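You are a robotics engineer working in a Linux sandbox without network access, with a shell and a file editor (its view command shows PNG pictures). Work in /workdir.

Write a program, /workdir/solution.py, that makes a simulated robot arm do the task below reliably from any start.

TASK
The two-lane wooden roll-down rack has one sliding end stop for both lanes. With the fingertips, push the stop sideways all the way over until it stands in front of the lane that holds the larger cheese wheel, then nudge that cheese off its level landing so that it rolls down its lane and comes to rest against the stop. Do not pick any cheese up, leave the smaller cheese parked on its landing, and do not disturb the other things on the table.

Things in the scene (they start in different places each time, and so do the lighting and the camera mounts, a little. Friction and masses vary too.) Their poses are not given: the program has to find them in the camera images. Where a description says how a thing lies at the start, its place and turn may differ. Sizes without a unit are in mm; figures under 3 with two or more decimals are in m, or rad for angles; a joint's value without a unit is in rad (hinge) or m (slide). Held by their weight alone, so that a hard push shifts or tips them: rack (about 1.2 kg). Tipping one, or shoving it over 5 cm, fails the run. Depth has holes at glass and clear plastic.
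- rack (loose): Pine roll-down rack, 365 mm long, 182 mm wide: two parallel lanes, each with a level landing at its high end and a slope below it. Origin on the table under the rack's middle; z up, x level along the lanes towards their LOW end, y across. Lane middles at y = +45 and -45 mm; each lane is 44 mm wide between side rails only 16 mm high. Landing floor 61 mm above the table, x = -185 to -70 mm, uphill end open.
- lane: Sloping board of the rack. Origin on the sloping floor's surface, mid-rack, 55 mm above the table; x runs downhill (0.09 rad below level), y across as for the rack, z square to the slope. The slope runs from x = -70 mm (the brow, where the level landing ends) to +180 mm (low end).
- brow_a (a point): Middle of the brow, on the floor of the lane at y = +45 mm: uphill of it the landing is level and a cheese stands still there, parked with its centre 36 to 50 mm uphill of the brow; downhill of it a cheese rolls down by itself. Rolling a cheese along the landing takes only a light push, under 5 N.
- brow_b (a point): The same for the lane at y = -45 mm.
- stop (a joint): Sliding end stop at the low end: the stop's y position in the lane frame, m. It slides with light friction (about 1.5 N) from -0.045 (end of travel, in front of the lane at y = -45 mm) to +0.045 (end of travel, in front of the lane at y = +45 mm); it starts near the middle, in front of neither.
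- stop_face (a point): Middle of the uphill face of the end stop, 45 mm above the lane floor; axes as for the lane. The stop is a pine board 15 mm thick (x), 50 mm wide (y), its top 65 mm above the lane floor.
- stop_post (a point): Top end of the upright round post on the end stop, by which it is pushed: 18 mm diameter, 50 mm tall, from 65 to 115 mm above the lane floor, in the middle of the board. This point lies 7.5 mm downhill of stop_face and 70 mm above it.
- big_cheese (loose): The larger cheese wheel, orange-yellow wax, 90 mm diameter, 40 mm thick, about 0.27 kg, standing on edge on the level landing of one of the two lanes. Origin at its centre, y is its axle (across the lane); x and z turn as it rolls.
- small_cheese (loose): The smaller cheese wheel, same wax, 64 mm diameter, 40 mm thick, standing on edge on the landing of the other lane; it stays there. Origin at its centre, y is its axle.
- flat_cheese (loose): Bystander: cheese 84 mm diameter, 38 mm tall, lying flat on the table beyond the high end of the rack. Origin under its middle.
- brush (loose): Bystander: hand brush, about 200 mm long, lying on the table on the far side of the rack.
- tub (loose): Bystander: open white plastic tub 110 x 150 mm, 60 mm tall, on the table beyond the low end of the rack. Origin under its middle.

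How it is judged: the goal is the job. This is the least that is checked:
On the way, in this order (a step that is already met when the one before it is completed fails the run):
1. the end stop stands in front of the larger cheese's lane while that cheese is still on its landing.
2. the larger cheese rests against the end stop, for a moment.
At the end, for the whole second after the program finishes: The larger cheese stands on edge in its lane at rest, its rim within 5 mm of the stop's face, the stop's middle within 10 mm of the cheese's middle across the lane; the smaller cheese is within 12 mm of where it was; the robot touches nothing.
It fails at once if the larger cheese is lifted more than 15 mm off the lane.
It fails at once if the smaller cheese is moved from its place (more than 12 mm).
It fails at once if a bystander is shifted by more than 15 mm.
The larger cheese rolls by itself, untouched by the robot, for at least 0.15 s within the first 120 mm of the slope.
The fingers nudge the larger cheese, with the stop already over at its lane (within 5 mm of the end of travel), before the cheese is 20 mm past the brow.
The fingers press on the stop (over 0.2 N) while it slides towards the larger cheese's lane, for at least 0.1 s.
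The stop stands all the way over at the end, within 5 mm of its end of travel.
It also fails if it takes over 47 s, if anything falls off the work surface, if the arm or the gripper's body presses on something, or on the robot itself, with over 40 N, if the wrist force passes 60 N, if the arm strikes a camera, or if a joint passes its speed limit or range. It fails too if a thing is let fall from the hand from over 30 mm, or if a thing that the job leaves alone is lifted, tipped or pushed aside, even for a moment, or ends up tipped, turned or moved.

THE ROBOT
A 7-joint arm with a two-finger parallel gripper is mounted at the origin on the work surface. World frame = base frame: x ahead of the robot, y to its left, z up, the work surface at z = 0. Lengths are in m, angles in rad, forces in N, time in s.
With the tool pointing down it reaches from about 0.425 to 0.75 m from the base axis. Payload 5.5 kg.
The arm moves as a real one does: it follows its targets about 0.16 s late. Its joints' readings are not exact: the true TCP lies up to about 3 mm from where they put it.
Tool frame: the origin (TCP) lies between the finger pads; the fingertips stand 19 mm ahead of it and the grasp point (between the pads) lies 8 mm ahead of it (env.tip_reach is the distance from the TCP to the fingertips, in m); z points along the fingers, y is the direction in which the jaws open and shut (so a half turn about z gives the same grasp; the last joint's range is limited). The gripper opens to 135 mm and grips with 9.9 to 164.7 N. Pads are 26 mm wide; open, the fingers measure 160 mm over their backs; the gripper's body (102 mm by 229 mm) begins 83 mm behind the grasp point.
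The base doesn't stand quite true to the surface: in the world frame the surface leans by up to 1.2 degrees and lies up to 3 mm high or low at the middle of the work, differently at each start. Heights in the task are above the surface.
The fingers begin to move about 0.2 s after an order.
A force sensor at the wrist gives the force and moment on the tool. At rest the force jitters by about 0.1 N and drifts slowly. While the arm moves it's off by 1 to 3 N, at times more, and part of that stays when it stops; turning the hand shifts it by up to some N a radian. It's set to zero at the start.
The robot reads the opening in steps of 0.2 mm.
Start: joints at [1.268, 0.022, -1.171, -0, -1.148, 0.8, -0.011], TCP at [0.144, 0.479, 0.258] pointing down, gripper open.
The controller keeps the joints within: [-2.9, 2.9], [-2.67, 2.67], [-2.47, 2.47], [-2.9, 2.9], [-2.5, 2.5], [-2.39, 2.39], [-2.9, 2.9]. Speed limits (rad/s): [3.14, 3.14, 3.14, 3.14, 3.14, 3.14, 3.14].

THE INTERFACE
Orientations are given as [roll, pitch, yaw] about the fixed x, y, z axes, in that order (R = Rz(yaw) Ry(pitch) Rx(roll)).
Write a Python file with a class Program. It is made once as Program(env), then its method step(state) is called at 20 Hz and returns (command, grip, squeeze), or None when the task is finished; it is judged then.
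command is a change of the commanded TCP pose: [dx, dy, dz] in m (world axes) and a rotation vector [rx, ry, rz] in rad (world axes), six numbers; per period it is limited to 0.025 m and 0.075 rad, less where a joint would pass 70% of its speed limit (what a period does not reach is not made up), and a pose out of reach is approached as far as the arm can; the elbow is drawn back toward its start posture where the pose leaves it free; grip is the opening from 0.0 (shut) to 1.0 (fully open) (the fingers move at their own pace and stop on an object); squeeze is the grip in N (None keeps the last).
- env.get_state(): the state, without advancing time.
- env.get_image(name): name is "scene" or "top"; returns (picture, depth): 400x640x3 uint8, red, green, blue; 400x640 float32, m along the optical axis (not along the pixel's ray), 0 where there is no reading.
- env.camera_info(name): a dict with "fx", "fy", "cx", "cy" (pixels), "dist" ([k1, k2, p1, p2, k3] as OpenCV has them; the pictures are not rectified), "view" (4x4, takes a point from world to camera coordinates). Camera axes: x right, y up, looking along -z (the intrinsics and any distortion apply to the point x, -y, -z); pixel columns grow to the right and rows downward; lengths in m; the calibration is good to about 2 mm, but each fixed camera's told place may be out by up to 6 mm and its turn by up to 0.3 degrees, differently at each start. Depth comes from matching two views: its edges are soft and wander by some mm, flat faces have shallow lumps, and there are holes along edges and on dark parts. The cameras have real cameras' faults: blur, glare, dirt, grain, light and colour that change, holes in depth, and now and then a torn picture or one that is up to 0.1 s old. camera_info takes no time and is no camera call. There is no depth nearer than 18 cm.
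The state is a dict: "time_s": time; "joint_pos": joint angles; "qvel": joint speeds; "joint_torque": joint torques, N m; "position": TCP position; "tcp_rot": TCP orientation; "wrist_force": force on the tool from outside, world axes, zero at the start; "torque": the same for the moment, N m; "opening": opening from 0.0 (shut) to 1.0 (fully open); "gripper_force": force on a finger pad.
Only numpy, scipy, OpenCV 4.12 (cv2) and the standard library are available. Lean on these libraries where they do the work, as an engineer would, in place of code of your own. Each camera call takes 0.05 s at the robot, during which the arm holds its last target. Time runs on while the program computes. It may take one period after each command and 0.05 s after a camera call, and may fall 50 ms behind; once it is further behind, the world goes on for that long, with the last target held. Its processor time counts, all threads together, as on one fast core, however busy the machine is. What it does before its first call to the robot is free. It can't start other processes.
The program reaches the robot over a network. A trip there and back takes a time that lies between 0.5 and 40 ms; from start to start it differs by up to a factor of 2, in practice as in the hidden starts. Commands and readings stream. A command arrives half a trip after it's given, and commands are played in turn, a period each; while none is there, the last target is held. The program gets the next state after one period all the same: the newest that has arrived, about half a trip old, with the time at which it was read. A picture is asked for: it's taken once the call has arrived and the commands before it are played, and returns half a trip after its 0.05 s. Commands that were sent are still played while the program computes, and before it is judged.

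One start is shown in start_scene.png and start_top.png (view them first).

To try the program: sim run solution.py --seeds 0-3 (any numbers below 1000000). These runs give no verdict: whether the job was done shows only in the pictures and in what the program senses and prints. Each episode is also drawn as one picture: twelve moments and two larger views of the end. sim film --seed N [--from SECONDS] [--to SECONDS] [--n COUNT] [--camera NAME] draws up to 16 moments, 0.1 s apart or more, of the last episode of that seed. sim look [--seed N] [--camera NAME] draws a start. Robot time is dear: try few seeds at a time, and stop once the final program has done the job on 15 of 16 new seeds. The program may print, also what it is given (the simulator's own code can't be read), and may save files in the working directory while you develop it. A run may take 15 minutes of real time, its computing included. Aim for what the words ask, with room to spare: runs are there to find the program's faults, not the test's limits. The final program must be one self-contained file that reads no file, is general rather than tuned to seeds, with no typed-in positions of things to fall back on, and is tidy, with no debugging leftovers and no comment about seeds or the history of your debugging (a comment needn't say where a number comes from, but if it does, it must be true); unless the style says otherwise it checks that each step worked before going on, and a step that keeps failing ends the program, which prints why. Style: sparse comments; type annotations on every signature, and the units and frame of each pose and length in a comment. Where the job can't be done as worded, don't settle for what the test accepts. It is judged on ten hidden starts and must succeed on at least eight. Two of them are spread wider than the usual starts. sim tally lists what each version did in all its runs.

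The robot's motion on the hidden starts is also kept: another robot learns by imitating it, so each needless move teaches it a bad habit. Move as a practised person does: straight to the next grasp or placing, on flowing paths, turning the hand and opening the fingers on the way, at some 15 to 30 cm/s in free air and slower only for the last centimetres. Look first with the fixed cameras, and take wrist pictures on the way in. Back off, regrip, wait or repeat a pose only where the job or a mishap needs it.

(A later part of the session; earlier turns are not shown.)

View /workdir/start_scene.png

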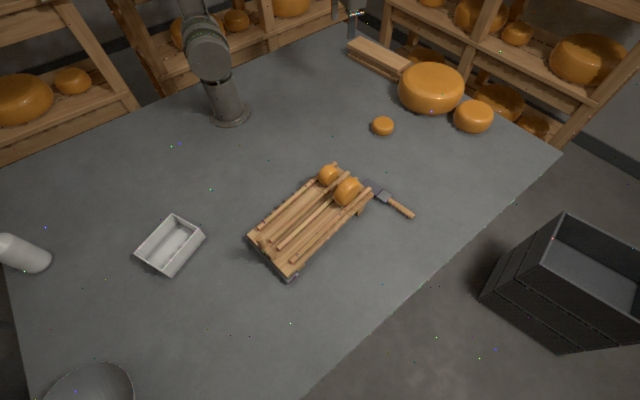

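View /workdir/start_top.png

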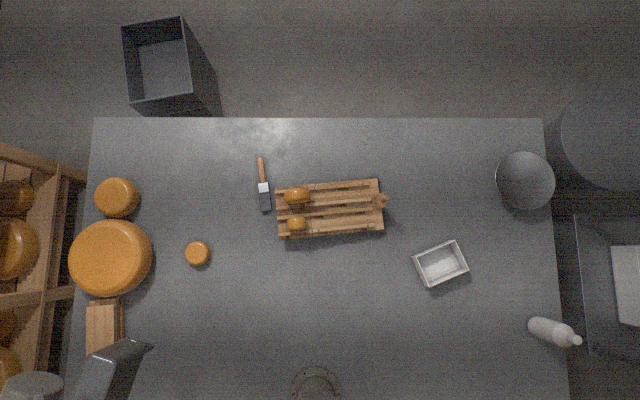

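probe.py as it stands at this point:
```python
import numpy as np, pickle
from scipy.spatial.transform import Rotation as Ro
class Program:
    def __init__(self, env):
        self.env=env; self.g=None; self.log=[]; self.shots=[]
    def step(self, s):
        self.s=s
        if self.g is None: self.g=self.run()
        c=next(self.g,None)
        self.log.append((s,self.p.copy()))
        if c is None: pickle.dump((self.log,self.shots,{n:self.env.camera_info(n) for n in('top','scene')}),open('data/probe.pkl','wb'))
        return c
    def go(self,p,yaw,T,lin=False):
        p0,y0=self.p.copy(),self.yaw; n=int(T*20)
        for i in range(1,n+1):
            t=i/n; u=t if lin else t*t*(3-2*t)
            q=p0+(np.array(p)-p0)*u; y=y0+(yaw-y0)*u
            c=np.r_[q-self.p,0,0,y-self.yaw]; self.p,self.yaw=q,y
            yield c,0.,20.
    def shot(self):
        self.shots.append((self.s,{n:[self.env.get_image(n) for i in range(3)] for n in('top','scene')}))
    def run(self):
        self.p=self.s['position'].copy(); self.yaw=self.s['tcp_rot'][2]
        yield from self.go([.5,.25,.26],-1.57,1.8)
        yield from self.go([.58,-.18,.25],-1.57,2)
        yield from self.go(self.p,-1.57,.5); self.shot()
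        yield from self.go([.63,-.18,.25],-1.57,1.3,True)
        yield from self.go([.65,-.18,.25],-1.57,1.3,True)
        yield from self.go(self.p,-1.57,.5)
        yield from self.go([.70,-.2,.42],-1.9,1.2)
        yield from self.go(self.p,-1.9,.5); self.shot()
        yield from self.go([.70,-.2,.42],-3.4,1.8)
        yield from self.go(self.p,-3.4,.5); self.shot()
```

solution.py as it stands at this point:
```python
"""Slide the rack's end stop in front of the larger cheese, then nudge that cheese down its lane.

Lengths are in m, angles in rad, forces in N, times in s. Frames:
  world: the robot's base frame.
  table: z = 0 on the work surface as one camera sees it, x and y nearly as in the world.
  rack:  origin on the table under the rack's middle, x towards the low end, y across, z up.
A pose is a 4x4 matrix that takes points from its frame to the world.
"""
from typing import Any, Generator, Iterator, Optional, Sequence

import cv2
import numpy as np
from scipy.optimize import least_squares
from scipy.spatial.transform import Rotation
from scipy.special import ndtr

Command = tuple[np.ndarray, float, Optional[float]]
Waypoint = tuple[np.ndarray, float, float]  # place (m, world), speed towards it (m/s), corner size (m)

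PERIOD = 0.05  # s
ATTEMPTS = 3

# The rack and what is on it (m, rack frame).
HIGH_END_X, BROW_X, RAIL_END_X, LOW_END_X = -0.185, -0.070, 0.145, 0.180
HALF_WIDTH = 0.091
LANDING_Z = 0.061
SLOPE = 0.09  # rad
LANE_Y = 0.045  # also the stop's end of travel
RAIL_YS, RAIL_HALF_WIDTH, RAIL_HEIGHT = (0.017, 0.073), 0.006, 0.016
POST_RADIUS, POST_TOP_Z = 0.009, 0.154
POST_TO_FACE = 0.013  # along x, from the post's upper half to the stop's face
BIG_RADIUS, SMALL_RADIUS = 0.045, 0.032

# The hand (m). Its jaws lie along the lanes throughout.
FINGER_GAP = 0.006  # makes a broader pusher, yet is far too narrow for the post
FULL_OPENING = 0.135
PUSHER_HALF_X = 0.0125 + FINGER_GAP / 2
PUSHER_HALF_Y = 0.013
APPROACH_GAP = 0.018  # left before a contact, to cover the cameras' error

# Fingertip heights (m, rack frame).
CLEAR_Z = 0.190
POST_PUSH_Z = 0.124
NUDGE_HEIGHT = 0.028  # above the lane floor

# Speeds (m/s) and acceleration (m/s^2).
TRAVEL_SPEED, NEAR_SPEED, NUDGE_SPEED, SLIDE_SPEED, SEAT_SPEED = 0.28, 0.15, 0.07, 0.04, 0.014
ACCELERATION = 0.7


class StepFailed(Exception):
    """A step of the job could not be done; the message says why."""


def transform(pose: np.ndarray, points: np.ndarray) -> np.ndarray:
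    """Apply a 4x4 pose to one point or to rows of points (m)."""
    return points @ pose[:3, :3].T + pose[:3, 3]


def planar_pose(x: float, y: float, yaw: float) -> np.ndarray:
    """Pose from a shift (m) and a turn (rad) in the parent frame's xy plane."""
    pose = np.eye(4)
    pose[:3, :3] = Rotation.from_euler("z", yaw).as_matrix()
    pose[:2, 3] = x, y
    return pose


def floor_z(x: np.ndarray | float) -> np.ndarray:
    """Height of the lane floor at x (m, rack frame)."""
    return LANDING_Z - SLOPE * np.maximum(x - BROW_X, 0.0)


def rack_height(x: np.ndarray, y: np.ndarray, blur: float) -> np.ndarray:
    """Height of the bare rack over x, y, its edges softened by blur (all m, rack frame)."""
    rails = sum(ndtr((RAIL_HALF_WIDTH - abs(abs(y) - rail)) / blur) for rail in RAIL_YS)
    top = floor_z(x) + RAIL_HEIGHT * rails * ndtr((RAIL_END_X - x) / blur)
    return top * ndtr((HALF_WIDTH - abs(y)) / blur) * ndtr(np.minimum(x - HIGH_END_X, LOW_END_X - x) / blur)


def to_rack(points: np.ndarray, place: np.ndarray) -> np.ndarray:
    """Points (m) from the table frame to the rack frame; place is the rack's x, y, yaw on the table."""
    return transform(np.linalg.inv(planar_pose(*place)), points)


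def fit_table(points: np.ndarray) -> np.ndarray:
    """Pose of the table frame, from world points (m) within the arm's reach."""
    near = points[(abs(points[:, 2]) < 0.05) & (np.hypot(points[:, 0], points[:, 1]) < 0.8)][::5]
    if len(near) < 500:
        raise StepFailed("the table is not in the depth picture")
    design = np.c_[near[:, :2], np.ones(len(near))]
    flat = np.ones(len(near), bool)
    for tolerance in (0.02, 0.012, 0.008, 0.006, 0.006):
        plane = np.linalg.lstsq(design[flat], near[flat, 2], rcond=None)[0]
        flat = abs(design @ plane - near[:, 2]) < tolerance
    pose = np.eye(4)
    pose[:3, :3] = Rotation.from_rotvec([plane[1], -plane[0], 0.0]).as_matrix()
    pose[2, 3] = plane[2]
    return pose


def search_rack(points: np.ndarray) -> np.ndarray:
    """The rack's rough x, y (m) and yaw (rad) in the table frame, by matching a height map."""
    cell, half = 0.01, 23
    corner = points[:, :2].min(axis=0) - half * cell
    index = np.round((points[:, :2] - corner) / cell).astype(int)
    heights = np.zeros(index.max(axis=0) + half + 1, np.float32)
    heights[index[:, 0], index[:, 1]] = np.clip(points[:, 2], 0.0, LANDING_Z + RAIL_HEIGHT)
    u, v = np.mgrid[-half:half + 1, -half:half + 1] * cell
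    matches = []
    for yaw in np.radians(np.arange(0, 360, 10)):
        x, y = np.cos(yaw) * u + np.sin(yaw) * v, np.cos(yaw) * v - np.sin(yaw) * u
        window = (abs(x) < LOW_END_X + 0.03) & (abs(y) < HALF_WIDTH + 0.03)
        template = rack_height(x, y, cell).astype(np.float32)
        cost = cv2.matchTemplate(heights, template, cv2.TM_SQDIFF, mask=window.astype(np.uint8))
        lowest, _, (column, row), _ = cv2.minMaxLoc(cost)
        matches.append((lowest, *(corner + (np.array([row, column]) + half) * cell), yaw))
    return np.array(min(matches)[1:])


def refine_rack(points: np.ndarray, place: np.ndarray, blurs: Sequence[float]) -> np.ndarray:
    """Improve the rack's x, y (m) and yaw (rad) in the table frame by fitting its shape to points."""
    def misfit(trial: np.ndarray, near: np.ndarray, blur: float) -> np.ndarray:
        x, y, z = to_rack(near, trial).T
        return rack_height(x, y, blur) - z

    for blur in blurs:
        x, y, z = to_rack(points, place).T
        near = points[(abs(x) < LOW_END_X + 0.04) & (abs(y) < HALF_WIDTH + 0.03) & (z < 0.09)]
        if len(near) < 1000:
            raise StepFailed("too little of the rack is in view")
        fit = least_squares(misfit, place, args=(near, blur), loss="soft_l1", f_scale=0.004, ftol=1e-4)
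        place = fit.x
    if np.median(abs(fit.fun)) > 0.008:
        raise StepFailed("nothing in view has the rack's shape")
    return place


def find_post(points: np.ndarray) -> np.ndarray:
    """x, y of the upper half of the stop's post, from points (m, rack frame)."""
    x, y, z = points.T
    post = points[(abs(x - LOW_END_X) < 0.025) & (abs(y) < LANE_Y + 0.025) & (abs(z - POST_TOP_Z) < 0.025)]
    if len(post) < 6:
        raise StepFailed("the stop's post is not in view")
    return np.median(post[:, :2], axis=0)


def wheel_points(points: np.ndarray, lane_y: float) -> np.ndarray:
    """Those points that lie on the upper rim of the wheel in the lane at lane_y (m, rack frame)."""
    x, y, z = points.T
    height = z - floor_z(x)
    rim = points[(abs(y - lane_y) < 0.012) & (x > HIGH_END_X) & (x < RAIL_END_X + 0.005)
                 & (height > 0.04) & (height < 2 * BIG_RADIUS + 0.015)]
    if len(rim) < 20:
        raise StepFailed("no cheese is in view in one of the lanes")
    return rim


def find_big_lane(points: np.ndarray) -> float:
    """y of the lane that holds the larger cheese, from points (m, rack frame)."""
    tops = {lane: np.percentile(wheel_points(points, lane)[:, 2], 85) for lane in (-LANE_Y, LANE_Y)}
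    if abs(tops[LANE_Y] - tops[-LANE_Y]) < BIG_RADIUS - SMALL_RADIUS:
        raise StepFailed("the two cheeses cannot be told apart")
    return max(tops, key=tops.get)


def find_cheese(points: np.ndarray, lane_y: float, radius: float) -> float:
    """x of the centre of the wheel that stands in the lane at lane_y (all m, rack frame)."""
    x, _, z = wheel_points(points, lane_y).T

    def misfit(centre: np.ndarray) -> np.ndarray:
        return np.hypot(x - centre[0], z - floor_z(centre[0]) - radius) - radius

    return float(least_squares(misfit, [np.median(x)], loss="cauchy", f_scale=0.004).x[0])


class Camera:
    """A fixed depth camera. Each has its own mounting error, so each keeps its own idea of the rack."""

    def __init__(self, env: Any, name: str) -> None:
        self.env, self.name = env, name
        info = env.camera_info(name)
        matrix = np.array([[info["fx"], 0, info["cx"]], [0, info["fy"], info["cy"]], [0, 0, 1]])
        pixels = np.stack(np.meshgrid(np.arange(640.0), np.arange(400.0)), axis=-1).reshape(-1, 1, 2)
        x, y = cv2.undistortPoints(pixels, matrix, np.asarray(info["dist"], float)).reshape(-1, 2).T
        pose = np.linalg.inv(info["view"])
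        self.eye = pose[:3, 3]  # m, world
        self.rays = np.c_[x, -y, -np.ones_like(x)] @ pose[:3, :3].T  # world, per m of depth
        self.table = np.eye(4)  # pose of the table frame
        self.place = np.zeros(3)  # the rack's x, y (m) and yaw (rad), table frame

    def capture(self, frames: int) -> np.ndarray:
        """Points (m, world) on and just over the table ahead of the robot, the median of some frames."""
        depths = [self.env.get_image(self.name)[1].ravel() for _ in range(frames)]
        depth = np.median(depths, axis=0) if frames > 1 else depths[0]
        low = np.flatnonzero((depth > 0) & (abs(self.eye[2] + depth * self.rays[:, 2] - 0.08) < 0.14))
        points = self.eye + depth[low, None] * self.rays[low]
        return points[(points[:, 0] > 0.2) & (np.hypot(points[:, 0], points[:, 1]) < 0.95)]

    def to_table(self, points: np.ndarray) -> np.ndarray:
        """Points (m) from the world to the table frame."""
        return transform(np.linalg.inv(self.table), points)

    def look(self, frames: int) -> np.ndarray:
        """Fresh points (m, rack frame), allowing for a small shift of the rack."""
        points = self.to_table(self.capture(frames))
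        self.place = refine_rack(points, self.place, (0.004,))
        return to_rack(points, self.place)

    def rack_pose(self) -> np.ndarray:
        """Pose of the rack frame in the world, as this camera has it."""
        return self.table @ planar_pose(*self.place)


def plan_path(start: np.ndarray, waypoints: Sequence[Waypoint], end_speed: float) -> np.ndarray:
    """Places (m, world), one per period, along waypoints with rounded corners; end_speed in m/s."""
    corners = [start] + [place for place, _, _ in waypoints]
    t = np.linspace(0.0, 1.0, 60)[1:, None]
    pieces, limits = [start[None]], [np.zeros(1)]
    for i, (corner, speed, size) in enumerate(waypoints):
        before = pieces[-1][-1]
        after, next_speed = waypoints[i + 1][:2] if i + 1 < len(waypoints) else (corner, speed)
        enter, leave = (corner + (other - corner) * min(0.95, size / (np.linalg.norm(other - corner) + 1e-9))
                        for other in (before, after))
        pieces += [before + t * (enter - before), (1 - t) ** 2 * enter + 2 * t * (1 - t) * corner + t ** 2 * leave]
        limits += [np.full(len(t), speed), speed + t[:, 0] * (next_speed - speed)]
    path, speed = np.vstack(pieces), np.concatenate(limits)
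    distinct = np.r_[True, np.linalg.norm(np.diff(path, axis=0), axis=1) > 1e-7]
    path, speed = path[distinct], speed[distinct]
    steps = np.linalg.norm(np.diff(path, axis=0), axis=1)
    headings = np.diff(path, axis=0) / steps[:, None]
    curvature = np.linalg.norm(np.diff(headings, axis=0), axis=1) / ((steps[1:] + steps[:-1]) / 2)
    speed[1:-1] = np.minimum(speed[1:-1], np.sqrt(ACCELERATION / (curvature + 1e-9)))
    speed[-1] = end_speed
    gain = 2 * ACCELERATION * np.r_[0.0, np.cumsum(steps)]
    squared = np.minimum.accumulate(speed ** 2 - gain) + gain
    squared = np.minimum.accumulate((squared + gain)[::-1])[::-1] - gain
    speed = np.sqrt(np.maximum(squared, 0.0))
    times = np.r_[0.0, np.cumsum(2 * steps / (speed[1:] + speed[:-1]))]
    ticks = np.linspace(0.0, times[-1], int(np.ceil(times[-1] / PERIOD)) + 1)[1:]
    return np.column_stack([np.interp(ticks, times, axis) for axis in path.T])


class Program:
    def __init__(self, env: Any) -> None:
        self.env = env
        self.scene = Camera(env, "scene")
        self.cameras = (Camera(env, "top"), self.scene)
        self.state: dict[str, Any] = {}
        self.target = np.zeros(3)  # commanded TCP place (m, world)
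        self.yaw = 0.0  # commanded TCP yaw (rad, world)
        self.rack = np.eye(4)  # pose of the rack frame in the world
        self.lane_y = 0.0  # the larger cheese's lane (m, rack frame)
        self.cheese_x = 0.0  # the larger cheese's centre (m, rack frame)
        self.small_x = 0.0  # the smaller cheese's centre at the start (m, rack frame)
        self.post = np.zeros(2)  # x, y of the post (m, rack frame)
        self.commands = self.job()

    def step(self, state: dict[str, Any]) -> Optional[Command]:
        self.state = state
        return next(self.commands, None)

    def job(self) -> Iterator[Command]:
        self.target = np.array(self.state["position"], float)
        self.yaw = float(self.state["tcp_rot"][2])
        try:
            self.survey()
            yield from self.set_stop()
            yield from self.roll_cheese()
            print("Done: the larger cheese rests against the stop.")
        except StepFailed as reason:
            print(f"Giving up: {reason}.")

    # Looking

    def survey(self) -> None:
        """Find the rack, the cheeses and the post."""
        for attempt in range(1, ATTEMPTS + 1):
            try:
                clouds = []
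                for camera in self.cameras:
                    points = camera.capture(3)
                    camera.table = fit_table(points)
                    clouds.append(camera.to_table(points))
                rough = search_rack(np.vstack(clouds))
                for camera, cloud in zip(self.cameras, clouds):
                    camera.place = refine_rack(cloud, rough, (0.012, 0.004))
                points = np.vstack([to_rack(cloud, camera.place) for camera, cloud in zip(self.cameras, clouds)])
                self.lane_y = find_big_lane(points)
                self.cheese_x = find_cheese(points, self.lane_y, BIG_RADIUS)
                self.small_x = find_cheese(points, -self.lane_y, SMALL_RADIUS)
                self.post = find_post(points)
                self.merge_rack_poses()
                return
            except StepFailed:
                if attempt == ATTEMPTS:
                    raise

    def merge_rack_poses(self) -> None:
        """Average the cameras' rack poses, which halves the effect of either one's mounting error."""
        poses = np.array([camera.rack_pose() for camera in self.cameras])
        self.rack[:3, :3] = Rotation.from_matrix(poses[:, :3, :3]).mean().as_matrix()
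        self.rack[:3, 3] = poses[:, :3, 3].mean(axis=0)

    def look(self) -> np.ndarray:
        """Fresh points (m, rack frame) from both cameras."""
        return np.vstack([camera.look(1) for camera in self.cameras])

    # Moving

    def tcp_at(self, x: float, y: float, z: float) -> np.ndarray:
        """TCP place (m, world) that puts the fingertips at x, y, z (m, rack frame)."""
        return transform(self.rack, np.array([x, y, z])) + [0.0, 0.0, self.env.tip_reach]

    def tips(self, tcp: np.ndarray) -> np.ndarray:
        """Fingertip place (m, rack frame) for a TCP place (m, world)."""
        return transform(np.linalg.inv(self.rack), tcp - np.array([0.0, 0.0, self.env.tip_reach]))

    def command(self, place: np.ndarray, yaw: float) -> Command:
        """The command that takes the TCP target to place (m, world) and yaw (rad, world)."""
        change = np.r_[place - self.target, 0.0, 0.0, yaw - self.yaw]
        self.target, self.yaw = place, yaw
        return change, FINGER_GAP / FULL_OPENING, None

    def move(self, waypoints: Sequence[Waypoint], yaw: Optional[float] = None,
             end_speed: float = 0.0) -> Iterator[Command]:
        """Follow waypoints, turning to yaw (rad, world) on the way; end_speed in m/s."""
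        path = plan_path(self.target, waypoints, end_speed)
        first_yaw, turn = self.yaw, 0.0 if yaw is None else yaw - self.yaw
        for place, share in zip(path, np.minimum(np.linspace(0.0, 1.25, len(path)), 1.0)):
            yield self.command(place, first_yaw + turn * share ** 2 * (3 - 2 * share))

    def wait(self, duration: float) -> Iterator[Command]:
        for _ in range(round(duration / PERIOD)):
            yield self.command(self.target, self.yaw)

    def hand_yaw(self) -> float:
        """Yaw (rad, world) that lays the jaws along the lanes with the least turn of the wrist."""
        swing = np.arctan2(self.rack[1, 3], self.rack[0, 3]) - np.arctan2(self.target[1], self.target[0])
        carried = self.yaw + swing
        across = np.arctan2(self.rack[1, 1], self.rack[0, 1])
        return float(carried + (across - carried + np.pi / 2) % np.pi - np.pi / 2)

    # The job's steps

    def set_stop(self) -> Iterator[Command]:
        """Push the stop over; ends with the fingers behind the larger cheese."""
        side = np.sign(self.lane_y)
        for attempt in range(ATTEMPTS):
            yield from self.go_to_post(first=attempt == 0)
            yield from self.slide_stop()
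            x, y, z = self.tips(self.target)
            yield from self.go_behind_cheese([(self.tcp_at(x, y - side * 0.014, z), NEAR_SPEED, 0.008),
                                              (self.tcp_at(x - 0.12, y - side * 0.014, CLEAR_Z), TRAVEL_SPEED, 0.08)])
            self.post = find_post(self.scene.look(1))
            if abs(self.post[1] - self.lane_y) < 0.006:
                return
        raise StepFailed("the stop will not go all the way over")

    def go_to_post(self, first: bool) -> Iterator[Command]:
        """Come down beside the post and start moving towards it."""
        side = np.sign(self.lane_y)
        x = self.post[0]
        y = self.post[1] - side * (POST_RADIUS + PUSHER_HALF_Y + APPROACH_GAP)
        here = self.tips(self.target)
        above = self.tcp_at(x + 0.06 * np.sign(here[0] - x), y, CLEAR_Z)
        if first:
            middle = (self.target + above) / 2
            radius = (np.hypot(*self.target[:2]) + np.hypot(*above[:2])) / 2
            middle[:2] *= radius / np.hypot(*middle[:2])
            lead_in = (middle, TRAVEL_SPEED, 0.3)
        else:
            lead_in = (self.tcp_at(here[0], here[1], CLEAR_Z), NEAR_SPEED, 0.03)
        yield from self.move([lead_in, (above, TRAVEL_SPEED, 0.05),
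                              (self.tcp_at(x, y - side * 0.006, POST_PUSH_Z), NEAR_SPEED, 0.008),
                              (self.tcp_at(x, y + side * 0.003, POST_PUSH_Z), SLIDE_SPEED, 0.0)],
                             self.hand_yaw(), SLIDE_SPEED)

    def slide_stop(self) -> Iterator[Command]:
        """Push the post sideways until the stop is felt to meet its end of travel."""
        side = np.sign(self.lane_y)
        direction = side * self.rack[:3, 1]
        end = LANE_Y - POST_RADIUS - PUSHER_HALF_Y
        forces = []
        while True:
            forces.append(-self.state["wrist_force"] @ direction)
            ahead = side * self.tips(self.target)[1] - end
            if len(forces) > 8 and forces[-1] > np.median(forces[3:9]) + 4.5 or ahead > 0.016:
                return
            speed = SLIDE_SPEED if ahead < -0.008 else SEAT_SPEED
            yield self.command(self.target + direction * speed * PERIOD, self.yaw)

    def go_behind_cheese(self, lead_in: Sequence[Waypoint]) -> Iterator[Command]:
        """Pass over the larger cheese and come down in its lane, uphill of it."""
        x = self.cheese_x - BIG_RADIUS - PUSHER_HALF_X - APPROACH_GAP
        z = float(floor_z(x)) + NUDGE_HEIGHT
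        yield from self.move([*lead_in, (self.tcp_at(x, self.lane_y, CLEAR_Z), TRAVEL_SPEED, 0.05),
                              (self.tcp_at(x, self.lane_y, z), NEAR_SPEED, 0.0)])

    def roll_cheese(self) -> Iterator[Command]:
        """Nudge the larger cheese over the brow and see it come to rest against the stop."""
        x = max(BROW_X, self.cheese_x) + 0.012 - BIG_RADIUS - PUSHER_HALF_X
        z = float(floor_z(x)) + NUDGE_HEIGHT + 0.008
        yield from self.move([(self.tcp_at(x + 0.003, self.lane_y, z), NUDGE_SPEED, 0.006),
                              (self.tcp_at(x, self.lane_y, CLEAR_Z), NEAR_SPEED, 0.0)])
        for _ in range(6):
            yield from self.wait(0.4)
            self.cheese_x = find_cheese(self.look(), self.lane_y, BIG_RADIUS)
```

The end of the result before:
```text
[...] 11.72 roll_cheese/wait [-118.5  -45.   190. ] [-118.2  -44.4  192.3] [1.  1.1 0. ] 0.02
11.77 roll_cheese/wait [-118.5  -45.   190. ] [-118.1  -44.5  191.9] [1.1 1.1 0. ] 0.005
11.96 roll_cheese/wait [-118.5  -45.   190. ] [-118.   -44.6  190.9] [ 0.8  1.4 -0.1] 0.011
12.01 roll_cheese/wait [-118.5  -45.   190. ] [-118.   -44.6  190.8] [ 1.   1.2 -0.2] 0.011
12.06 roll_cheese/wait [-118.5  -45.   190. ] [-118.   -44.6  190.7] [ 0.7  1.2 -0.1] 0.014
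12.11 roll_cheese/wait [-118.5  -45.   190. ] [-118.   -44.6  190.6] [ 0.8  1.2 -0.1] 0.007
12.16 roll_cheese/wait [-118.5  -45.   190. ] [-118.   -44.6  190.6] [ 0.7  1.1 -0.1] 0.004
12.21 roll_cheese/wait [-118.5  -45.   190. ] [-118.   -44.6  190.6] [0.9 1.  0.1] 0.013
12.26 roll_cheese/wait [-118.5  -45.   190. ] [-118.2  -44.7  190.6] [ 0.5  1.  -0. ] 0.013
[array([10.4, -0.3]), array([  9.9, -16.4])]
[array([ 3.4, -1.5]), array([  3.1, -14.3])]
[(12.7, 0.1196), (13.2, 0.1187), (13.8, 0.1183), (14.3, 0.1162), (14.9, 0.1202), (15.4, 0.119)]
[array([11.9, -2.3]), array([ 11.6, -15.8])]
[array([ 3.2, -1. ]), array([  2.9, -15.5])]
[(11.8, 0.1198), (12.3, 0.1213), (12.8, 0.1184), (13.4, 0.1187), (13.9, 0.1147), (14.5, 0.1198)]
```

```bash
cd /workdir; python3 - <<'E'
s=open('solution.py').read()
s=s[:s.index("    # The job's steps")]+'''    # The job's steps

    def set_stop(self) -> Iterator[Command]:
        """Push the stop over; ends with the fingers behind the larger cheese."""
        side = np.sign(self.lane_y)
        for attempt in range(ATTEMPTS):
            yield from self.go_to_post(from_start=attempt == 0)
            yield from self.slide_stop()
            x, y, z = self.tips(self.target)
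            y -= side * 0.014
            yield from self.go_behind_cheese([(self.tcp_at(x, y, z), NEAR_SPEED, 0.008),
                                              (self.tcp_at(x - 0.12, y, CLEAR_Z), TRAVEL_SPEED, 0.08)])
            if self.stop_is_over():
                return
            print("The stop is not all the way over.")
        raise StepFailed("the stop will not go all the way over")

    def go_to_post(self, from_start: bool) -> Iterator[Command]:
        """Come down beside the post and start moving towards it."""
        side = np.sign(self.lane_y)
        x = self.post[0]
        y = self.post[1] - side * (POST_RADIUS + PUSHER_HALF_Y + APPROACH_GAP)
        z = POST_PUSH_Z + PUSH_DIP * (LANE_Y - POST_RADIUS - PUSHER_HALF_Y - side * y)
        here = self.tips(self.target)
        above = self.tcp_at(x + 0.06 * np.sign(here[0] - x), y, CLEAR_Z)
        if from_start:
            # Swing round the base: the straight line would pass inside the arm's reach.
            middle = (self.target + above) / 2
            middle[:2] *= (np.hypot(*self.target[:2]) + np.hypot(*above[:2])) / 2 / np.hypot(*middle[:2])
            lead_in = (middle, TRAVEL_SPEED, 0.3)
        else:
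            lead_in = (self.tcp_at(here[0], here[1], CLEAR_Z), NEAR_SPEED, 0.02)
        yield from self.move([lead_in, (above, TRAVEL_SPEED, 0.05),
                              (self.tcp_at(x, y - side * 0.006, z), NEAR_SPEED, 0.008),
                              (self.tcp_at(x, y + side * 0.003, z), SLIDE_SPEED, 0.0)],
                             self.hand_yaw(), SLIDE_SPEED)

    def slide_stop(self) -> Iterator[Command]:
        """Push the post to its end of travel.

        The rack slides on the table hardly less easily than the stop does on the rack, so the push
        is measured out from the first touch, and ends sooner if the end of travel is felt.
        """
        side = np.sign(self.lane_y)
        across, up = side * self.rack[:3, 1], self.rack[:3, 2]
        travel = LANE_Y - side * self.post[1]
        expected = side * self.post[1] - POST_RADIUS - PUSHER_HALF_Y - 0.002
        places, forces = [], []  # along the push: fingertips (m, rack frame) and resistance (N)
        touch = None
        while True:
            places.append(side * self.tips(self.state["position"])[1])
            forces.append(self.state["wrist_force"] @ (up - across) / np.sqrt(2))
            if places[-1] < (expected + TOUCH_WINDOW if touch is None else touch + 0.008):
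                touch = find_touch(np.array(places), np.array(forces), expected - TOUCH_WINDOW)
            if touch is not None:
                begin = touch
            else:
                begin = max(places[-1], expected) if places[-1] < expected + TOUCH_WINDOW else expected
            remaining = begin + travel + OVERTRAVEL - side * self.tips(self.target)[1]
            sliding = [force for place, force in zip(places, forces) if place > begin]
            blocked = len(sliding) > 4 and forces[-1] > np.median(sliding) + END_FORCE
            if remaining <= 0 or blocked or forces[-1] > forces[0] + FORCE_LIMIT:
                return
            speed = np.clip((remaining - OVERTRAVEL) / 0.25, SEAT_SPEED, SLIDE_SPEED)
            yield self.command(self.target + (across - PUSH_DIP * up) * speed * PERIOD, self.yaw)

    def stop_is_over(self) -> bool:
        """Look at the stop, and look more closely if it seems short of its end of travel."""
        for frames in (1, 5):
            self.observe(frames)
            if LANE_Y - np.sign(self.lane_y) * self.post[1] < 0.005:
                return True
        return False

    def go_behind_cheese(self, lead_in: Sequence[Waypoint]) -> Iterator[Command]:
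        """Pass over the larger cheese and come down in its lane, uphill of it."""
        x = self.cheese_x - BIG_RADIUS - PUSHER_HALF_X - APPROACH_GAP
        z = float(floor_z(x)) + NUDGE_HEIGHT
        yield from self.move([*lead_in, (self.tcp_at(x, self.lane_y, CLEAR_Z), TRAVEL_SPEED, 0.05),
                              (self.tcp_at(x, self.lane_y, z), NEAR_SPEED, 0.0)])

    def roll_cheese(self) -> Iterator[Command]:
        """Nudge the larger cheese over the brow and see it come to rest against the stop."""
        for attempt in range(ATTEMPTS):
            if attempt:
                yield from self.go_behind_cheese([])
            yield from self.nudge()
            yield from self.watch_cheese()
            if self.post[0] - POST_TO_CHEESE - self.cheese_x < 0.008:
                return
            print("The cheese has halted short of the stop.")
        raise StepFailed("the cheese will not roll down to the stop")

    def nudge(self) -> Iterator[Command]:
        """Push the cheese along its lane, rising with its rim at the end so that it leaves rolling."""
        x = max(BROW_X + 0.015, self.cheese_x + 0.025) - BIG_RADIUS - PUSHER_HALF_X
        z = float(floor_z(x)) + NUDGE_HEIGHT
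        yield from self.move([(self.tcp_at(x - 0.026, self.lane_y, z), NUDGE_SPEED, 0.012),
                              (self.tcp_at(x + 0.002, self.lane_y, z + 0.028), 1.4 * NUDGE_SPEED, 0.01),
                              (self.tcp_at(x + 0.002, self.lane_y, CLEAR_Z), NEAR_SPEED, 0.0)])

    def watch_cheese(self) -> Iterator[Command]:
        """Wait until two looks in a row show the larger cheese in the same place."""
        previous = np.inf
        for _ in range(10):
            yield from self.wait(0.4)
            self.cheese_x = find_cheese(self.observe(1), self.lane_y, BIG_RADIUS)
            if abs(self.cheese_x - previous) < 0.003:
                return
            previous = self.cheese_x
        raise StepFailed("the cheese does not come to rest")
'''
s=s.replace('''    def look(self) -> np.ndarray:
        """Fresh points (m, rack frame) from both cameras."""
        return np.vstack([camera.look(1) for camera in self.cameras])
''','''    def observe(self, frames: int) -> np.ndarray:
        """Fresh points (m, rack frame) from the camera that sees under the arm; updates the post."""
        points = self.scene.look(frames)
        self.post = find_post(points)
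        return points
''')
s=s.replace("POST_TO_FACE = 0.013  # along x, from the post's upper half to the stop's face","POST_TO_CHEESE = 0.058  # along x, from the post's upper half to the centre of the cheese at the stop")
s=s.replace("POST_PUSH_Z = 0.124\nNUDGE_HEIGHT = 0.028  # above the lane floor\n",'''POST_PUSH_Z = 0.122  # at the end of the push
NUDGE_HEIGHT = 0.028  # above the lane floor

# Pushing the stop.
PUSH_DIP = 0.12  # m down per m across: the fingers' friction then presses the rack onto the table
TOUCH_WINDOW = 0.014  # m either side of where the cameras expect the first touch
OVERTRAVEL = 0.004  # m
TOUCH_FORCE, END_FORCE, FORCE_LIMIT = 0.8, 1.5, 10.0  # N
''')
s=s.replace('''class Camera:''','''def find_touch(places: np.ndarray, forces: np.ndarray, earliest: float) -> Optional[float]:
    """The place (m along a push, not before earliest) where the force (N) steps up, if it does."""
    best, touch = 0.0, None
    for i in range(3, len(forces) - 1):
        rise = forces[i:].mean() - forces[:i].mean()
        score = rise ** 2 * i * (len(forces) - i)
        if places[i] > earliest and rise > TOUCH_FORCE and score > best:
            best, touch = score, float(places[i - 1] + places[i]) / 2
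    return touch


class Camera:''')
s=s.replace("return np.median(post[:, :2], axis=0)","return post[:, :2].mean(axis=0)")
open('solution.py','w').write(s)
E
cat > rep.py <<'E'
import pickle,glob,sys,numpy as np,cv2
import solution as S
np.set_printoptions(suppress=True,linewidth=220,precision=1)
class Env:
    tip_reach=.019
    def __init__(s,d,sel): s.d=d; s.q={n:[r for t,m,r in d['ims'] if m==n and sel(t)] for n in('top','scene')}
    def camera_info(s,n): return s.d['info'][n]
    def get_image(s,n): return s.q[n].pop(0)
fs=sorted(glob.glob('runs/*'))[-int(sys.argv[1]):]
rows=[]
for f in fs:
    d=pickle.load(open(f,'rb')); L=d['log']; R=L[0]['rack']; side=np.sign(L[0]['lane'])
    lo=lambda p:((p-[0,0,.019]-R[:3,3])@R[:3,:3]*1e3)
    T=np.linalg.inv(L[0]['poses'][1])@L[-1]['poses'][1]
    idx=[i for i,l in enumerate(L) if 'slide' in l['ph']]; idx=list(range(idx[0],idx[-1]+9))
    y=np.array([side*lo(L[i]['st']['position'])[1] for i in idx]); F=np.array([L[i]['st']['wrist_force']@R[:3,:3] for i in idx]); F-=F[2:7].mean(0); F[:,1]*=-side
    N=[i for i,l in enumerate(L) if 'nudge' in l['ph']]
    xn=np.array([lo(L[i]['st']['position'])[0] for i in N]); Fn=np.array([L[i]['st']['wrist_force']@R[:3,:3] for i in N]); Fn-=Fn[:6].mean(0)
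    print(f[5:],'T %.1f'%L[-1]['st']['time_s'],'side',side,'rack shift',[((T@[x,0,0,1]-[x,0,0,1])[:2]*1e3) for x in(-.115,.177)],'nudge F',Fn[:,0].min().round(1),'looks',[(round(b['cx']*1e3),(b['post']*1e3)) for a,b in zip(L,L[1:]) if (a['post']!=b['post']).any()])
    im=np.full((200,1500,3),255,np.uint8); X=lambda v:(v+65)*9; Y=lambda v:150-v*22
    for g in range(-60,40,5): cv2.line(im,(X(g),0),(X(g),200),(225,)*3); cv2.putText(im,str(g),(X(g)-8,196),0,.35,(0,0,0))
    for g in range(-2,7): cv2.line(im,(0,Y(g)),(1500,Y(g)),(225,)*3 if g else (150,)*3)
    for e in(side*L[0]['post'][1]*1e3-22,23): cv2.line(im,(int(X(e)),0),(int(X(e)),200),(0,0,0))
    X2=lambda v:950+(v+205)*5
    for e in(L[0]['cx']*1e3-60.5,-130.5): cv2.line(im,(int(X2(e)),0),(int(X2(e)),200),(0,0,0))
    for k,c in enumerate([(0,170,0),(0,0,255),(255,0,0)]):
        cv2.polylines(im,[np.c_[X(y),Y(F[:,k])].astype(np.int32)],False,c,1,cv2.LINE_AA)
        cv2.polylines(im,[np.c_[X2(xn),Y(Fn[:,k]*(-1 if k==0 else 1))].astype(np.int32)],False,c,1,cv2.LINE_AA)
    cv2.putText(im,f[11:]+' side %d'%side,(3,14),0,.45,(0,0,0)); im[-1]=0; rows.append(im)
cv2.imwrite('pics/force.png',np.vstack(rows))
E
cat solution.py wrap.txt > dev.py; sim run dev.py --seeds 3-6; python3 rep.py 4
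```

View /workdir/pics/force.png

```text
seed 3: ran (13.63 s, 0.21 s of it while the program computed)
  peaks (forces smoothed over 0.04 s; joint_speed as a share of its limit): {'wrist_N': 4.28, 'joint_speed': 0.19}
  printed:
    Done: the larger cheese rests against the stop.
    runs/1799215238.64.pkl t 11.78 rack [ 0.545 -0.057 -0.005] -87.4 lane -0.045 post [0.1774 0.003 ] [ 0.1774 -0.0429] cheese -0.1121 0.1173 small -0.1212
seed 4: ran (13.26 s, 0.24 s of it while the program computed)
  peaks (forces smoothed over 0.04 s; joint_speed as a share of its limit): {'wrist_N': 3.92, 'joint_speed': 0.19}
  printed:
    Done: the larger cheese rests against the stop.
    runs/1799215239.36.pkl t 11.43 rack [0.495 0.011 0.005] -101.6 lane -0.045 post [0.1766 0.0089] [ 0.173  -0.0433] cheese -0.11 0.1242 small -0.1158
seed 5: ran (12.36 s, 0.28 s of it while the program computed)
  peaks (forces smoothed over 0.04 s; joint_speed as a share of its limit): {'wrist_N': 4.71, 'joint_speed': 0.23}
  printed:
    Done: the larger cheese rests against the stop.
    runs/1799215238.52.pkl t 10.51 rack [0.439 0.086 0.002] -95.8 lane 0.045 post [0.1763 0.0146] [0.1733 0.0454] cheese -0.1213 0.1206 small -0.1221
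seed 6: ran (13.74 s, 0.2 s of it while the program computed)
  peaks (forces smoothed over 0.04 s; joint_speed as a share of its limit): {'wrist_N': 4.47, 'joint_speed': 0.2}
  printed:
    Done: the larger cheese rests against the stop.
    runs/1799215239.02.pkl t 11.85 rack [0.517 0.006 0.007] -93.3 lane 0.045 post [0.175 0.016] [0.176  0.0454] cheese -0.1108 0.1207 small -0.1112
seed 3 drawn, picture: /workdir/pics/film_11_3.png
seed 4 drawn, picture: /workdir/pics/film_11_4.png
seed 5 drawn, picture: /workdir/pics/film_11_5.png
seed 6 drawn, picture: /workdir/pics/film_11_6.png
4 run
1799215238.52.pkl T 10.5 side 1.0 rack shift [array([2.3, 1.2]), array([ 2.3, -1.2])] nudge F -1.8 looks [(-121, array([172.9,  45.6])), (120, array([173.9,  47.4])), (121, array([173.3,  45.4]))]
1799215238.64.pkl T 11.8 side -1.0 rack shift [array([ 0.8, -0.6]), array([ 0.8, -1.1])] nudge F -1.5 looks [(-112, array([175.7, -43.1])), (115, array([177.6, -43.2])), (117, array([177.4, -42.9]))]
1799215239.02.pkl T 11.8 side 1.0 rack shift [array([0.1, 0.1]), array([0.1, 0.4])] nudge F -1.8 looks [(-111, array([176.5,  48.3])), (119, array([175.8,  49.2])), (122, array([178.1,  45.4])), (118, array([175.7,  43.7])), (121, array([176. ,  45.4]))]
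1799215239.36.pkl T 11.4 side -1.0 rack shift [array([ 2.5, -0.9]), array([ 2.5, -1.4])] nudge F -3.7 looks [(-110, array([175.2, -44.3])), (125, array([174. , -44.1])), (124, array([173. , -43.3]))]
```

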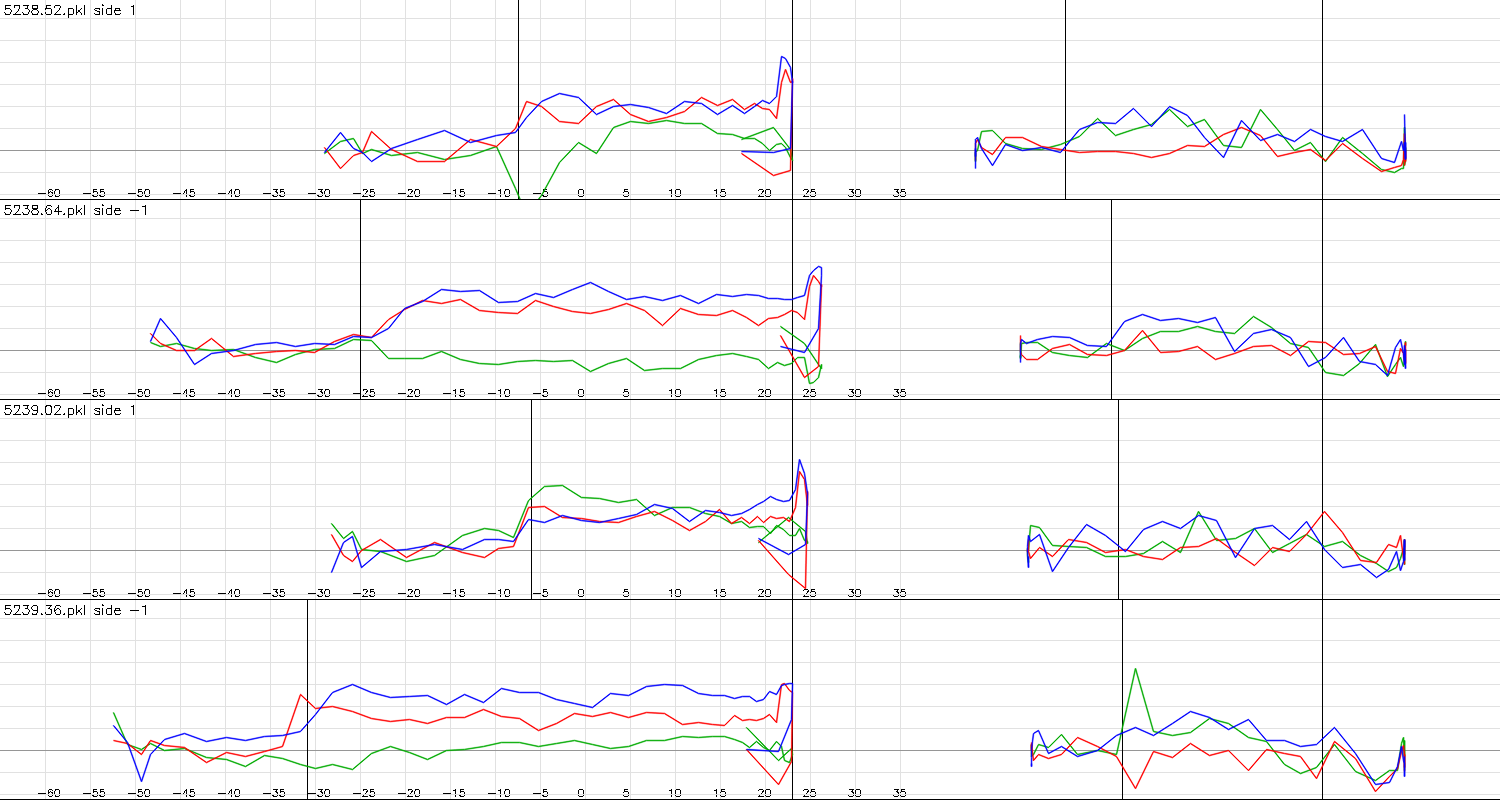

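```bash
cd /workdir; python3 - <<'E'
s=open('probe.py').read()
s=s[:s.index("        yield from self.go([.5,.25")]+'''        for p,T in (([.42,.3,.24],1.5),([.38,.3,.15],.7),([.25,.2,.15],1.2),([.25,.2,.22],.7),([.33,0,.24],1.2),([.6,-.1,.24],1.5),([.74,-.3,.21],1.5),([.74,-.3,.15],.6)):
            yield from self.go(p,-2.6,T); yield from self.go(p,-2.6,.5)
            print(p,((self.s['position']-self.p)*1e3).round(1),self.s['tcp_rot'].round(3),self.s['joint_pos'].round(2))
'''
open('probe2.py','w').write(s.replace('probe.pkl','probe2.pkl'))
E
sim run probe2.py --seeds 3
```

```bash
cd /workdir; sim film --seed 4 --from 9.2 --to 11.6 --n 16 --camera top
```

```text
seed 3: ran (14.22 s)
  peaks (forces smoothed over 0.04 s; joint_speed as a share of its limit): {'wrist_N': 2.21, 'joint_speed': 0.27}
  printed:
    [0.42, 0.3, 0.24] [-0.2  0.4  0.5] [ 3.142  0.    -2.599] [ 0.61  0.06 -1.17  0.   -1.12  0.79  0.07]
    [0.38, 0.3, 0.15] [0.6 0.3 0.8] [ 3.142 -0.    -2.601] [ 0.66 -0.04 -1.45  0.   -1.14  0.59  0.12]
    [0.25, 0.2, 0.15] [0.3 0.5 0.5] [ 3.141e+00  1.000e-03 -2.600e+00] [ 0.66 -0.5  -1.8   0.   -1.36  0.48  0.12]
    [0.25, 0.2, 0.22] [-0.   0.3  0.4] [ 3.142 -0.    -2.6  ] [ 0.66 -0.48 -1.63  0.   -1.39  0.6   0.12]
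    [0.33, 0, 0.24] [-0.4  0.6  0.5] [ 3.141e+00 -1.000e-03 -2.600e+00] [-0.02 -0.44 -1.57  0.   -1.38  0.64 -0.56]
    [0.6, -0.1, 0.24] [0.  0.4 0.6] [ 3.142  0.    -2.6  ] [-0.17  0.32 -0.91  0.   -0.99  0.93 -0.72]
    [0.74, -0.3, 0.21] [ 0.9 -0.3 -1. ] [-3.142  0.    -2.6  ] [-0.39  1.04 -0.14  0.   -0.36  1.61 -0.93]
    [0.74, -0.3, 0.15] [-0.9  0.4 -0.2] [ 3.14e+00 -1.00e-03 -2.60e+00] [-0.39  0.94 -0.37  0.   -0.45  1.38 -0.93]
seed 3 drawn, picture: /workdir/pics/film_12_3.png
1 run
```

```text
picture: /workdir/pics/part_0_4.png
```

View /workdir/pics/part_0_4.png

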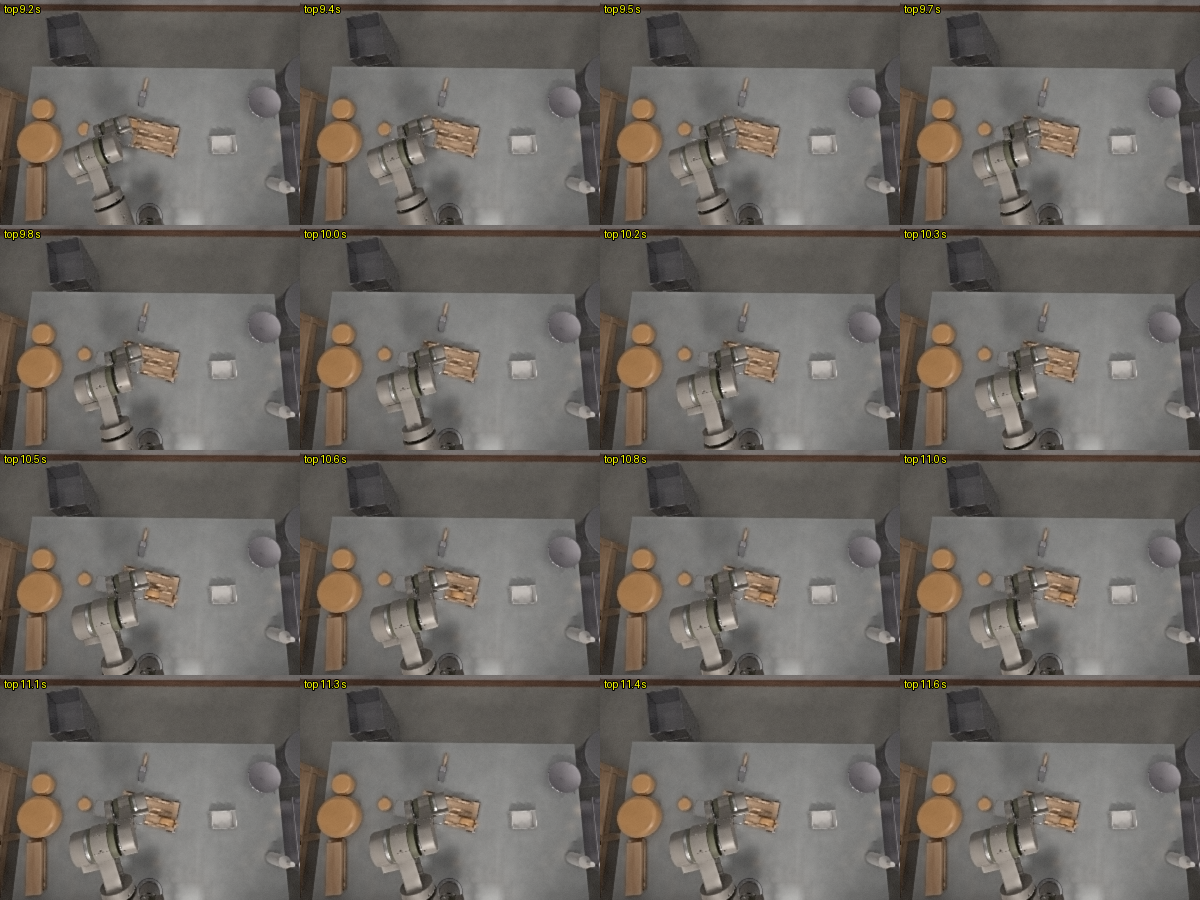

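```bash
cd /workdir; python3 - <<'E'
s=open('solution.py').read()
def rep(a,b):
    global s
    assert s.count(a)==1,a
    s=s.replace(a,b)
def between(a,b,new):
    global s
    i=s.index(a); j=s.index(b,i) if b else len(s)
    s=s[:i]+new+s[j:]
between("def find_touch","class Camera",'''def find_touch(places: Sequence[float], forces: Sequence[float], expected: float) -> Optional[float]:
    """The place near expected (m along a push) where the force (N) steps up, if it does."""
    best, touch = 0.0, None
    for i in range(3, len(forces) - 1):
        if abs(places[i] - expected) < TOUCH_WINDOW:
            rise = np.mean(forces[i:]) - np.mean(forces[:i])
            score = rise ** 2 * i * (len(forces) - i)
            if rise > TOUCH_FORCE and score > best:
                best, touch = score, (places[i - 1] + places[i]) / 2
    return touch


''')
between("    def look(self, frames","    def rack_pose","")
rep("TOUCH_FORCE, END_FORCE, FORCE_LIMIT = 0.8, 1.5, 10.0  # N","TOUCH_FORCE, END_FORCE, FORCE_LIMIT = 0.8, 1.1, 10.0  # N")
rep("POST_TO_CHEESE = 0.058","POST_TO_CHEESE = 0.057")
rep("        self.lane_y = 0.0","        self.scene_error = np.eye(4)  # takes the scene camera's rack pose to self.rack\n        self.lane_y = 0.0")
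rep('''            yield from self.roll_cheese()
''','''            yield from self.roll_cheese()
            self.check_result()
''')
between("    def merge_rack_poses","    # Moving",'''    def merge_rack_poses(self) -> None:
        """Average the cameras' rack poses, so that their mounting errors partly cancel."""
        poses = np.array([camera.rack_pose() for camera in self.cameras])
        self.rack[:3, :3] = Rotation.from_matrix(poses[:, :3, :3]).mean().as_matrix()
        self.rack[:3, 3] = poses[:, :3, 3].mean(axis=0)
        self.scene_error = self.rack @ np.linalg.inv(self.scene.rack_pose())

    def observe(self, frames: int) -> np.ndarray:
        """Fresh points (m, rack frame) from the camera that sees under the arm; updates the post."""
        for attempt in range(1, ATTEMPTS + 1):
            try:
                cloud = self.scene.to_table(self.scene.capture(frames))
                place = refine_rack(cloud, self.scene.place, (0.004,))
                points = to_rack(cloud, place)
                self.post = find_post(points)
                self.scene.place = place
                return points
            except StepFailed:
                if attempt == ATTEMPTS:
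                    raise
                frames = 3

    def follow_rack(self) -> None:
        """After a mishap, aim at the rack where it was last seen."""
        self.rack = self.scene_error @ self.scene.rack_pose()

    def cheese_gap(self) -> float:
        """Distance (m) from the larger cheese's rim to the stop's face, as last seen."""
        return self.post[0] - POST_TO_CHEESE - self.cheese_x

''')
rep('''            yield from self.slide_stop()
''','''            end_felt = yield from self.slide_stop()
''')
rep('''            if self.stop_is_over():
                return
            print("The stop is not all the way over.")
''','''            if self.stop_is_over(0.008 if end_felt else 0.004):
                return
            print("The stop is not all the way over.")
            self.follow_rack()
''')
rep("the straight line would pass inside the arm's reach.","a straight line could pass too close to it.")
between("    def slide_stop","    def go_behind_cheese",'''    def slide_stop(self) -> Generator[Command, None, bool]:
        """Push the post to its end of travel; tells whether that end was felt.

        The rack slides on the table almost as easily as the stop does on the rack, so the push is
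        measured out from the first touch and cannot shove the rack far if the end goes unfelt.
        """
        side = np.sign(self.lane_y)
        across, up = side * self.rack[:3, 1], self.rack[:3, 2]
        travel = LANE_Y - side * self.post[1]
        expected = side * self.post[1] - POST_RADIUS - PUSHER_HALF_Y
        places, forces = [], []  # fingertips along the push (m, rack frame); the post's reaction (N)
        while True:
            place = side * self.tips(self.state["position"])[1]
            force = self.state["wrist_force"] @ (up - across) / np.sqrt(2)
            places.append(place)
            forces.append(force)
            if force > forces[0] + FORCE_LIMIT:
                return False
            touch = find_touch(places, forces, expected)
            if touch is None:
                touch = max(place, expected) if place < expected + TOUCH_WINDOW else expected
            sliding = [f for p, f in zip(places, forces) if p > touch]
            if len(sliding) > 4 and place > touch + travel - 0.004 and force > np.median(sliding) + END_FORCE:
                return True
            remaining = touch + travel - side * self.tips(self.target)[1]
            if remaining < -OVERTRAVEL:
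                return False
            speed = np.clip(remaining / 0.25, SEAT_SPEED, SLIDE_SPEED)
            yield self.command(self.target + (across - PUSH_DIP * up) * speed * PERIOD, self.yaw)

    def stop_is_over(self, tolerance: float) -> bool:
        """Whether the stop is seen within tolerance (m) of its end of travel; looks twice if in doubt."""
        for frames in (1, 5):
            self.observe(frames)
            if LANE_Y - np.sign(self.lane_y) * self.post[1] < tolerance:
                return True
        return False

''')
between("    def roll_cheese",None,'''    def roll_cheese(self) -> Iterator[Command]:
        """Nudge the larger cheese over the brow and see it come to rest against the stop."""
        for attempt in range(ATTEMPTS):
            if attempt:
                self.follow_rack()
                yield from self.go_behind_cheese([])
            yield from self.nudge()
            if (yield from self.watch_cheese()):
                return
            print("The cheese has halted short of the stop.")
        raise StepFailed("the cheese will not roll down to the stop")

    def nudge(self) -> Iterator[Command]:
        """Push the cheese along its lane, rising with its rim at the end so that it leaves rolling."""
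        push = min(max(BROW_X + 0.015 - self.cheese_x, 0.025), self.cheese_gap() - 0.005)
        x = self.cheese_x + push - BIG_RADIUS - PUSHER_HALF_X
        z = float(floor_z(x)) + NUDGE_HEIGHT
        rise = min(push, 0.026)
        yield from self.move([(self.tcp_at(x - rise, self.lane_y, z), NUDGE_SPEED, 0.012),
                              (self.tcp_at(x, self.lane_y, z + rise), 1.4 * NUDGE_SPEED, 0.01),
                              (self.tcp_at(x, self.lane_y, CLEAR_Z), NEAR_SPEED, 0.0)])

    def watch_cheese(self) -> Generator[Command, None, bool]:
        """Wait for the larger cheese to come to rest; tells whether it did so at the stop."""
        seen = []  # x of its centre (m, rack frame)
        for _ in range(10):
            yield from self.wait(0.45)
            self.cheese_x = find_cheese(self.observe(1), self.lane_y, BIG_RADIUS)
            seen.append(self.cheese_x)
            if self.cheese_gap() < 0.012:
                if len(seen) > 1 and np.ptp(seen[-2:]) < 0.005:
                    return True
            elif len(seen) > 2 and np.ptp(seen[-3:]) < 0.006:
                return False
        raise StepFailed("the cheese does not come to rest")

    def check_result(self) -> None:
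        """Make sure that the stop is still over and the smaller cheese still parked."""
        points = self.observe(1)
        if abs(self.post[1] - self.lane_y) > 0.008:
            raise StepFailed("the stop has slid back from the cheese's lane")
        if abs(find_cheese(points, -self.lane_y, SMALL_RADIUS) - self.small_x) > 0.012:
            raise StepFailed("the smaller cheese has left its place")
''')
open('solution.py','w').write(s)
E
cat > fault.txt <<'E'

_Q=Program
class Program(_Q):
    n1=0; n2=0
    def slide_stop(s):
        s.n1+=1
        if s.n1==1:
            g=super().slide_stop()
            for c in g:
                yield c
                if np.sign(s.lane_y)*s.tips(s.target)[1]>0.010: return False
        r=yield from super().slide_stop(); print('felt',r,s.post); return r
    def nudge(s):
        s.n2+=1
        if s.n2==1:
            x,y,z=s.tips(s.target)
            yield from s.move([(s.tcp_at(x+.028,y,z),.03,.003),(s.tcp_at(x+.02,y,CLEAR_Z),.1,0)])
        else:
            print('renudge from',s.cheese_x); yield from super().nudge()
            ims=[]
            for i in range(36): ims.append((s.env.get_state()['time_s'],s.env.e.get_image('scene')[0]))
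            _pk.dump((ims,s.scene.rack_pose(),s.lane_y,s.env.camera_info('scene')),open('data/settle%d.pkl'%np.sign(s.lane_y),'wb'))
E
cat solution.py wrap.txt fault.txt > devf.py; sim run devf.py --seeds 4,6; python3 rep.py 2
```

```text
seed 4: ran (26.5 s, 0.22 s of it while the program computed)
  peaks (forces smoothed over 0.04 s; joint_speed as a share of its limit): {'wrist_N': 4.32, 'joint_speed': 0.19}
  printed:
    The stop is not all the way over.
    felt True [ 0.17488091 -0.03239785]
    The cheese has halted short of the stop.
    renudge from -0.09902460212270107
    Done: the larger cheese rests against the stop.
    runs/1799215410.99.pkl t 24.54 rack [0.495 0.011 0.005] -102.1 lane -0.045 post [0.1762 0.0096] [ 0.1737 -0.0432] cheese -0.1102 0.1213 small -0.116
seed 6: ran (26.25 s, 0.2 s of it while the program computed)
  peaks (forces smoothed over 0.04 s; joint_speed as a share of its limit): {'wrist_N': 4.7, 'joint_speed': 0.2}
  printed:
    The stop is not all the way over.
    felt True [0.17474768 0.0290904 ]
    The cheese has halted short of the stop.
    renudge from -0.09859592673434976
    Done: the larger cheese rests against the stop.
    runs/1799215408.12.pkl t 24.28 rack [0.517 0.006 0.007] -92.7 lane 0.045 post [0.175 0.016] [0.1754 0.0479] cheese -0.1108 0.1169 small -0.1112
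seed 4 drawn, picture: /workdir/pics/film_14_4.png
seed 6 drawn, picture: /workdir/pics/film_14_6.png
2 run
1799215408.12.pkl T 24.3 side 1.0 rack shift [array([-0., -0.]), array([-0. ,  1.3])] nudge F -2.3 looks [(-111, array([174.7,  29.1])), (-111, array([175.2,  44.4])), (-98, array([177.4,  43.9])), (-96, array([175.4,  46.5])), (-99, array([177.3,  46.6])), (119, array([175.9,  47.5])), (117, array([175.4,  47.9]))]
1799215410.99.pkl T 24.5 side -1.0 rack shift [array([ 1.8, -0.1]), array([ 1.8, -1.8])] nudge F -1.5 looks [(-110, array([174.9, -32.4])), (-110, array([173.6, -44.5])), (-98, array([175.1, -43.5])), (-99, array([174.2, -41.7])), (-99, array([174.2, -42.2])), (122, array([174.7, -43.1])), (121, array([173.7, -43.2]))]
```

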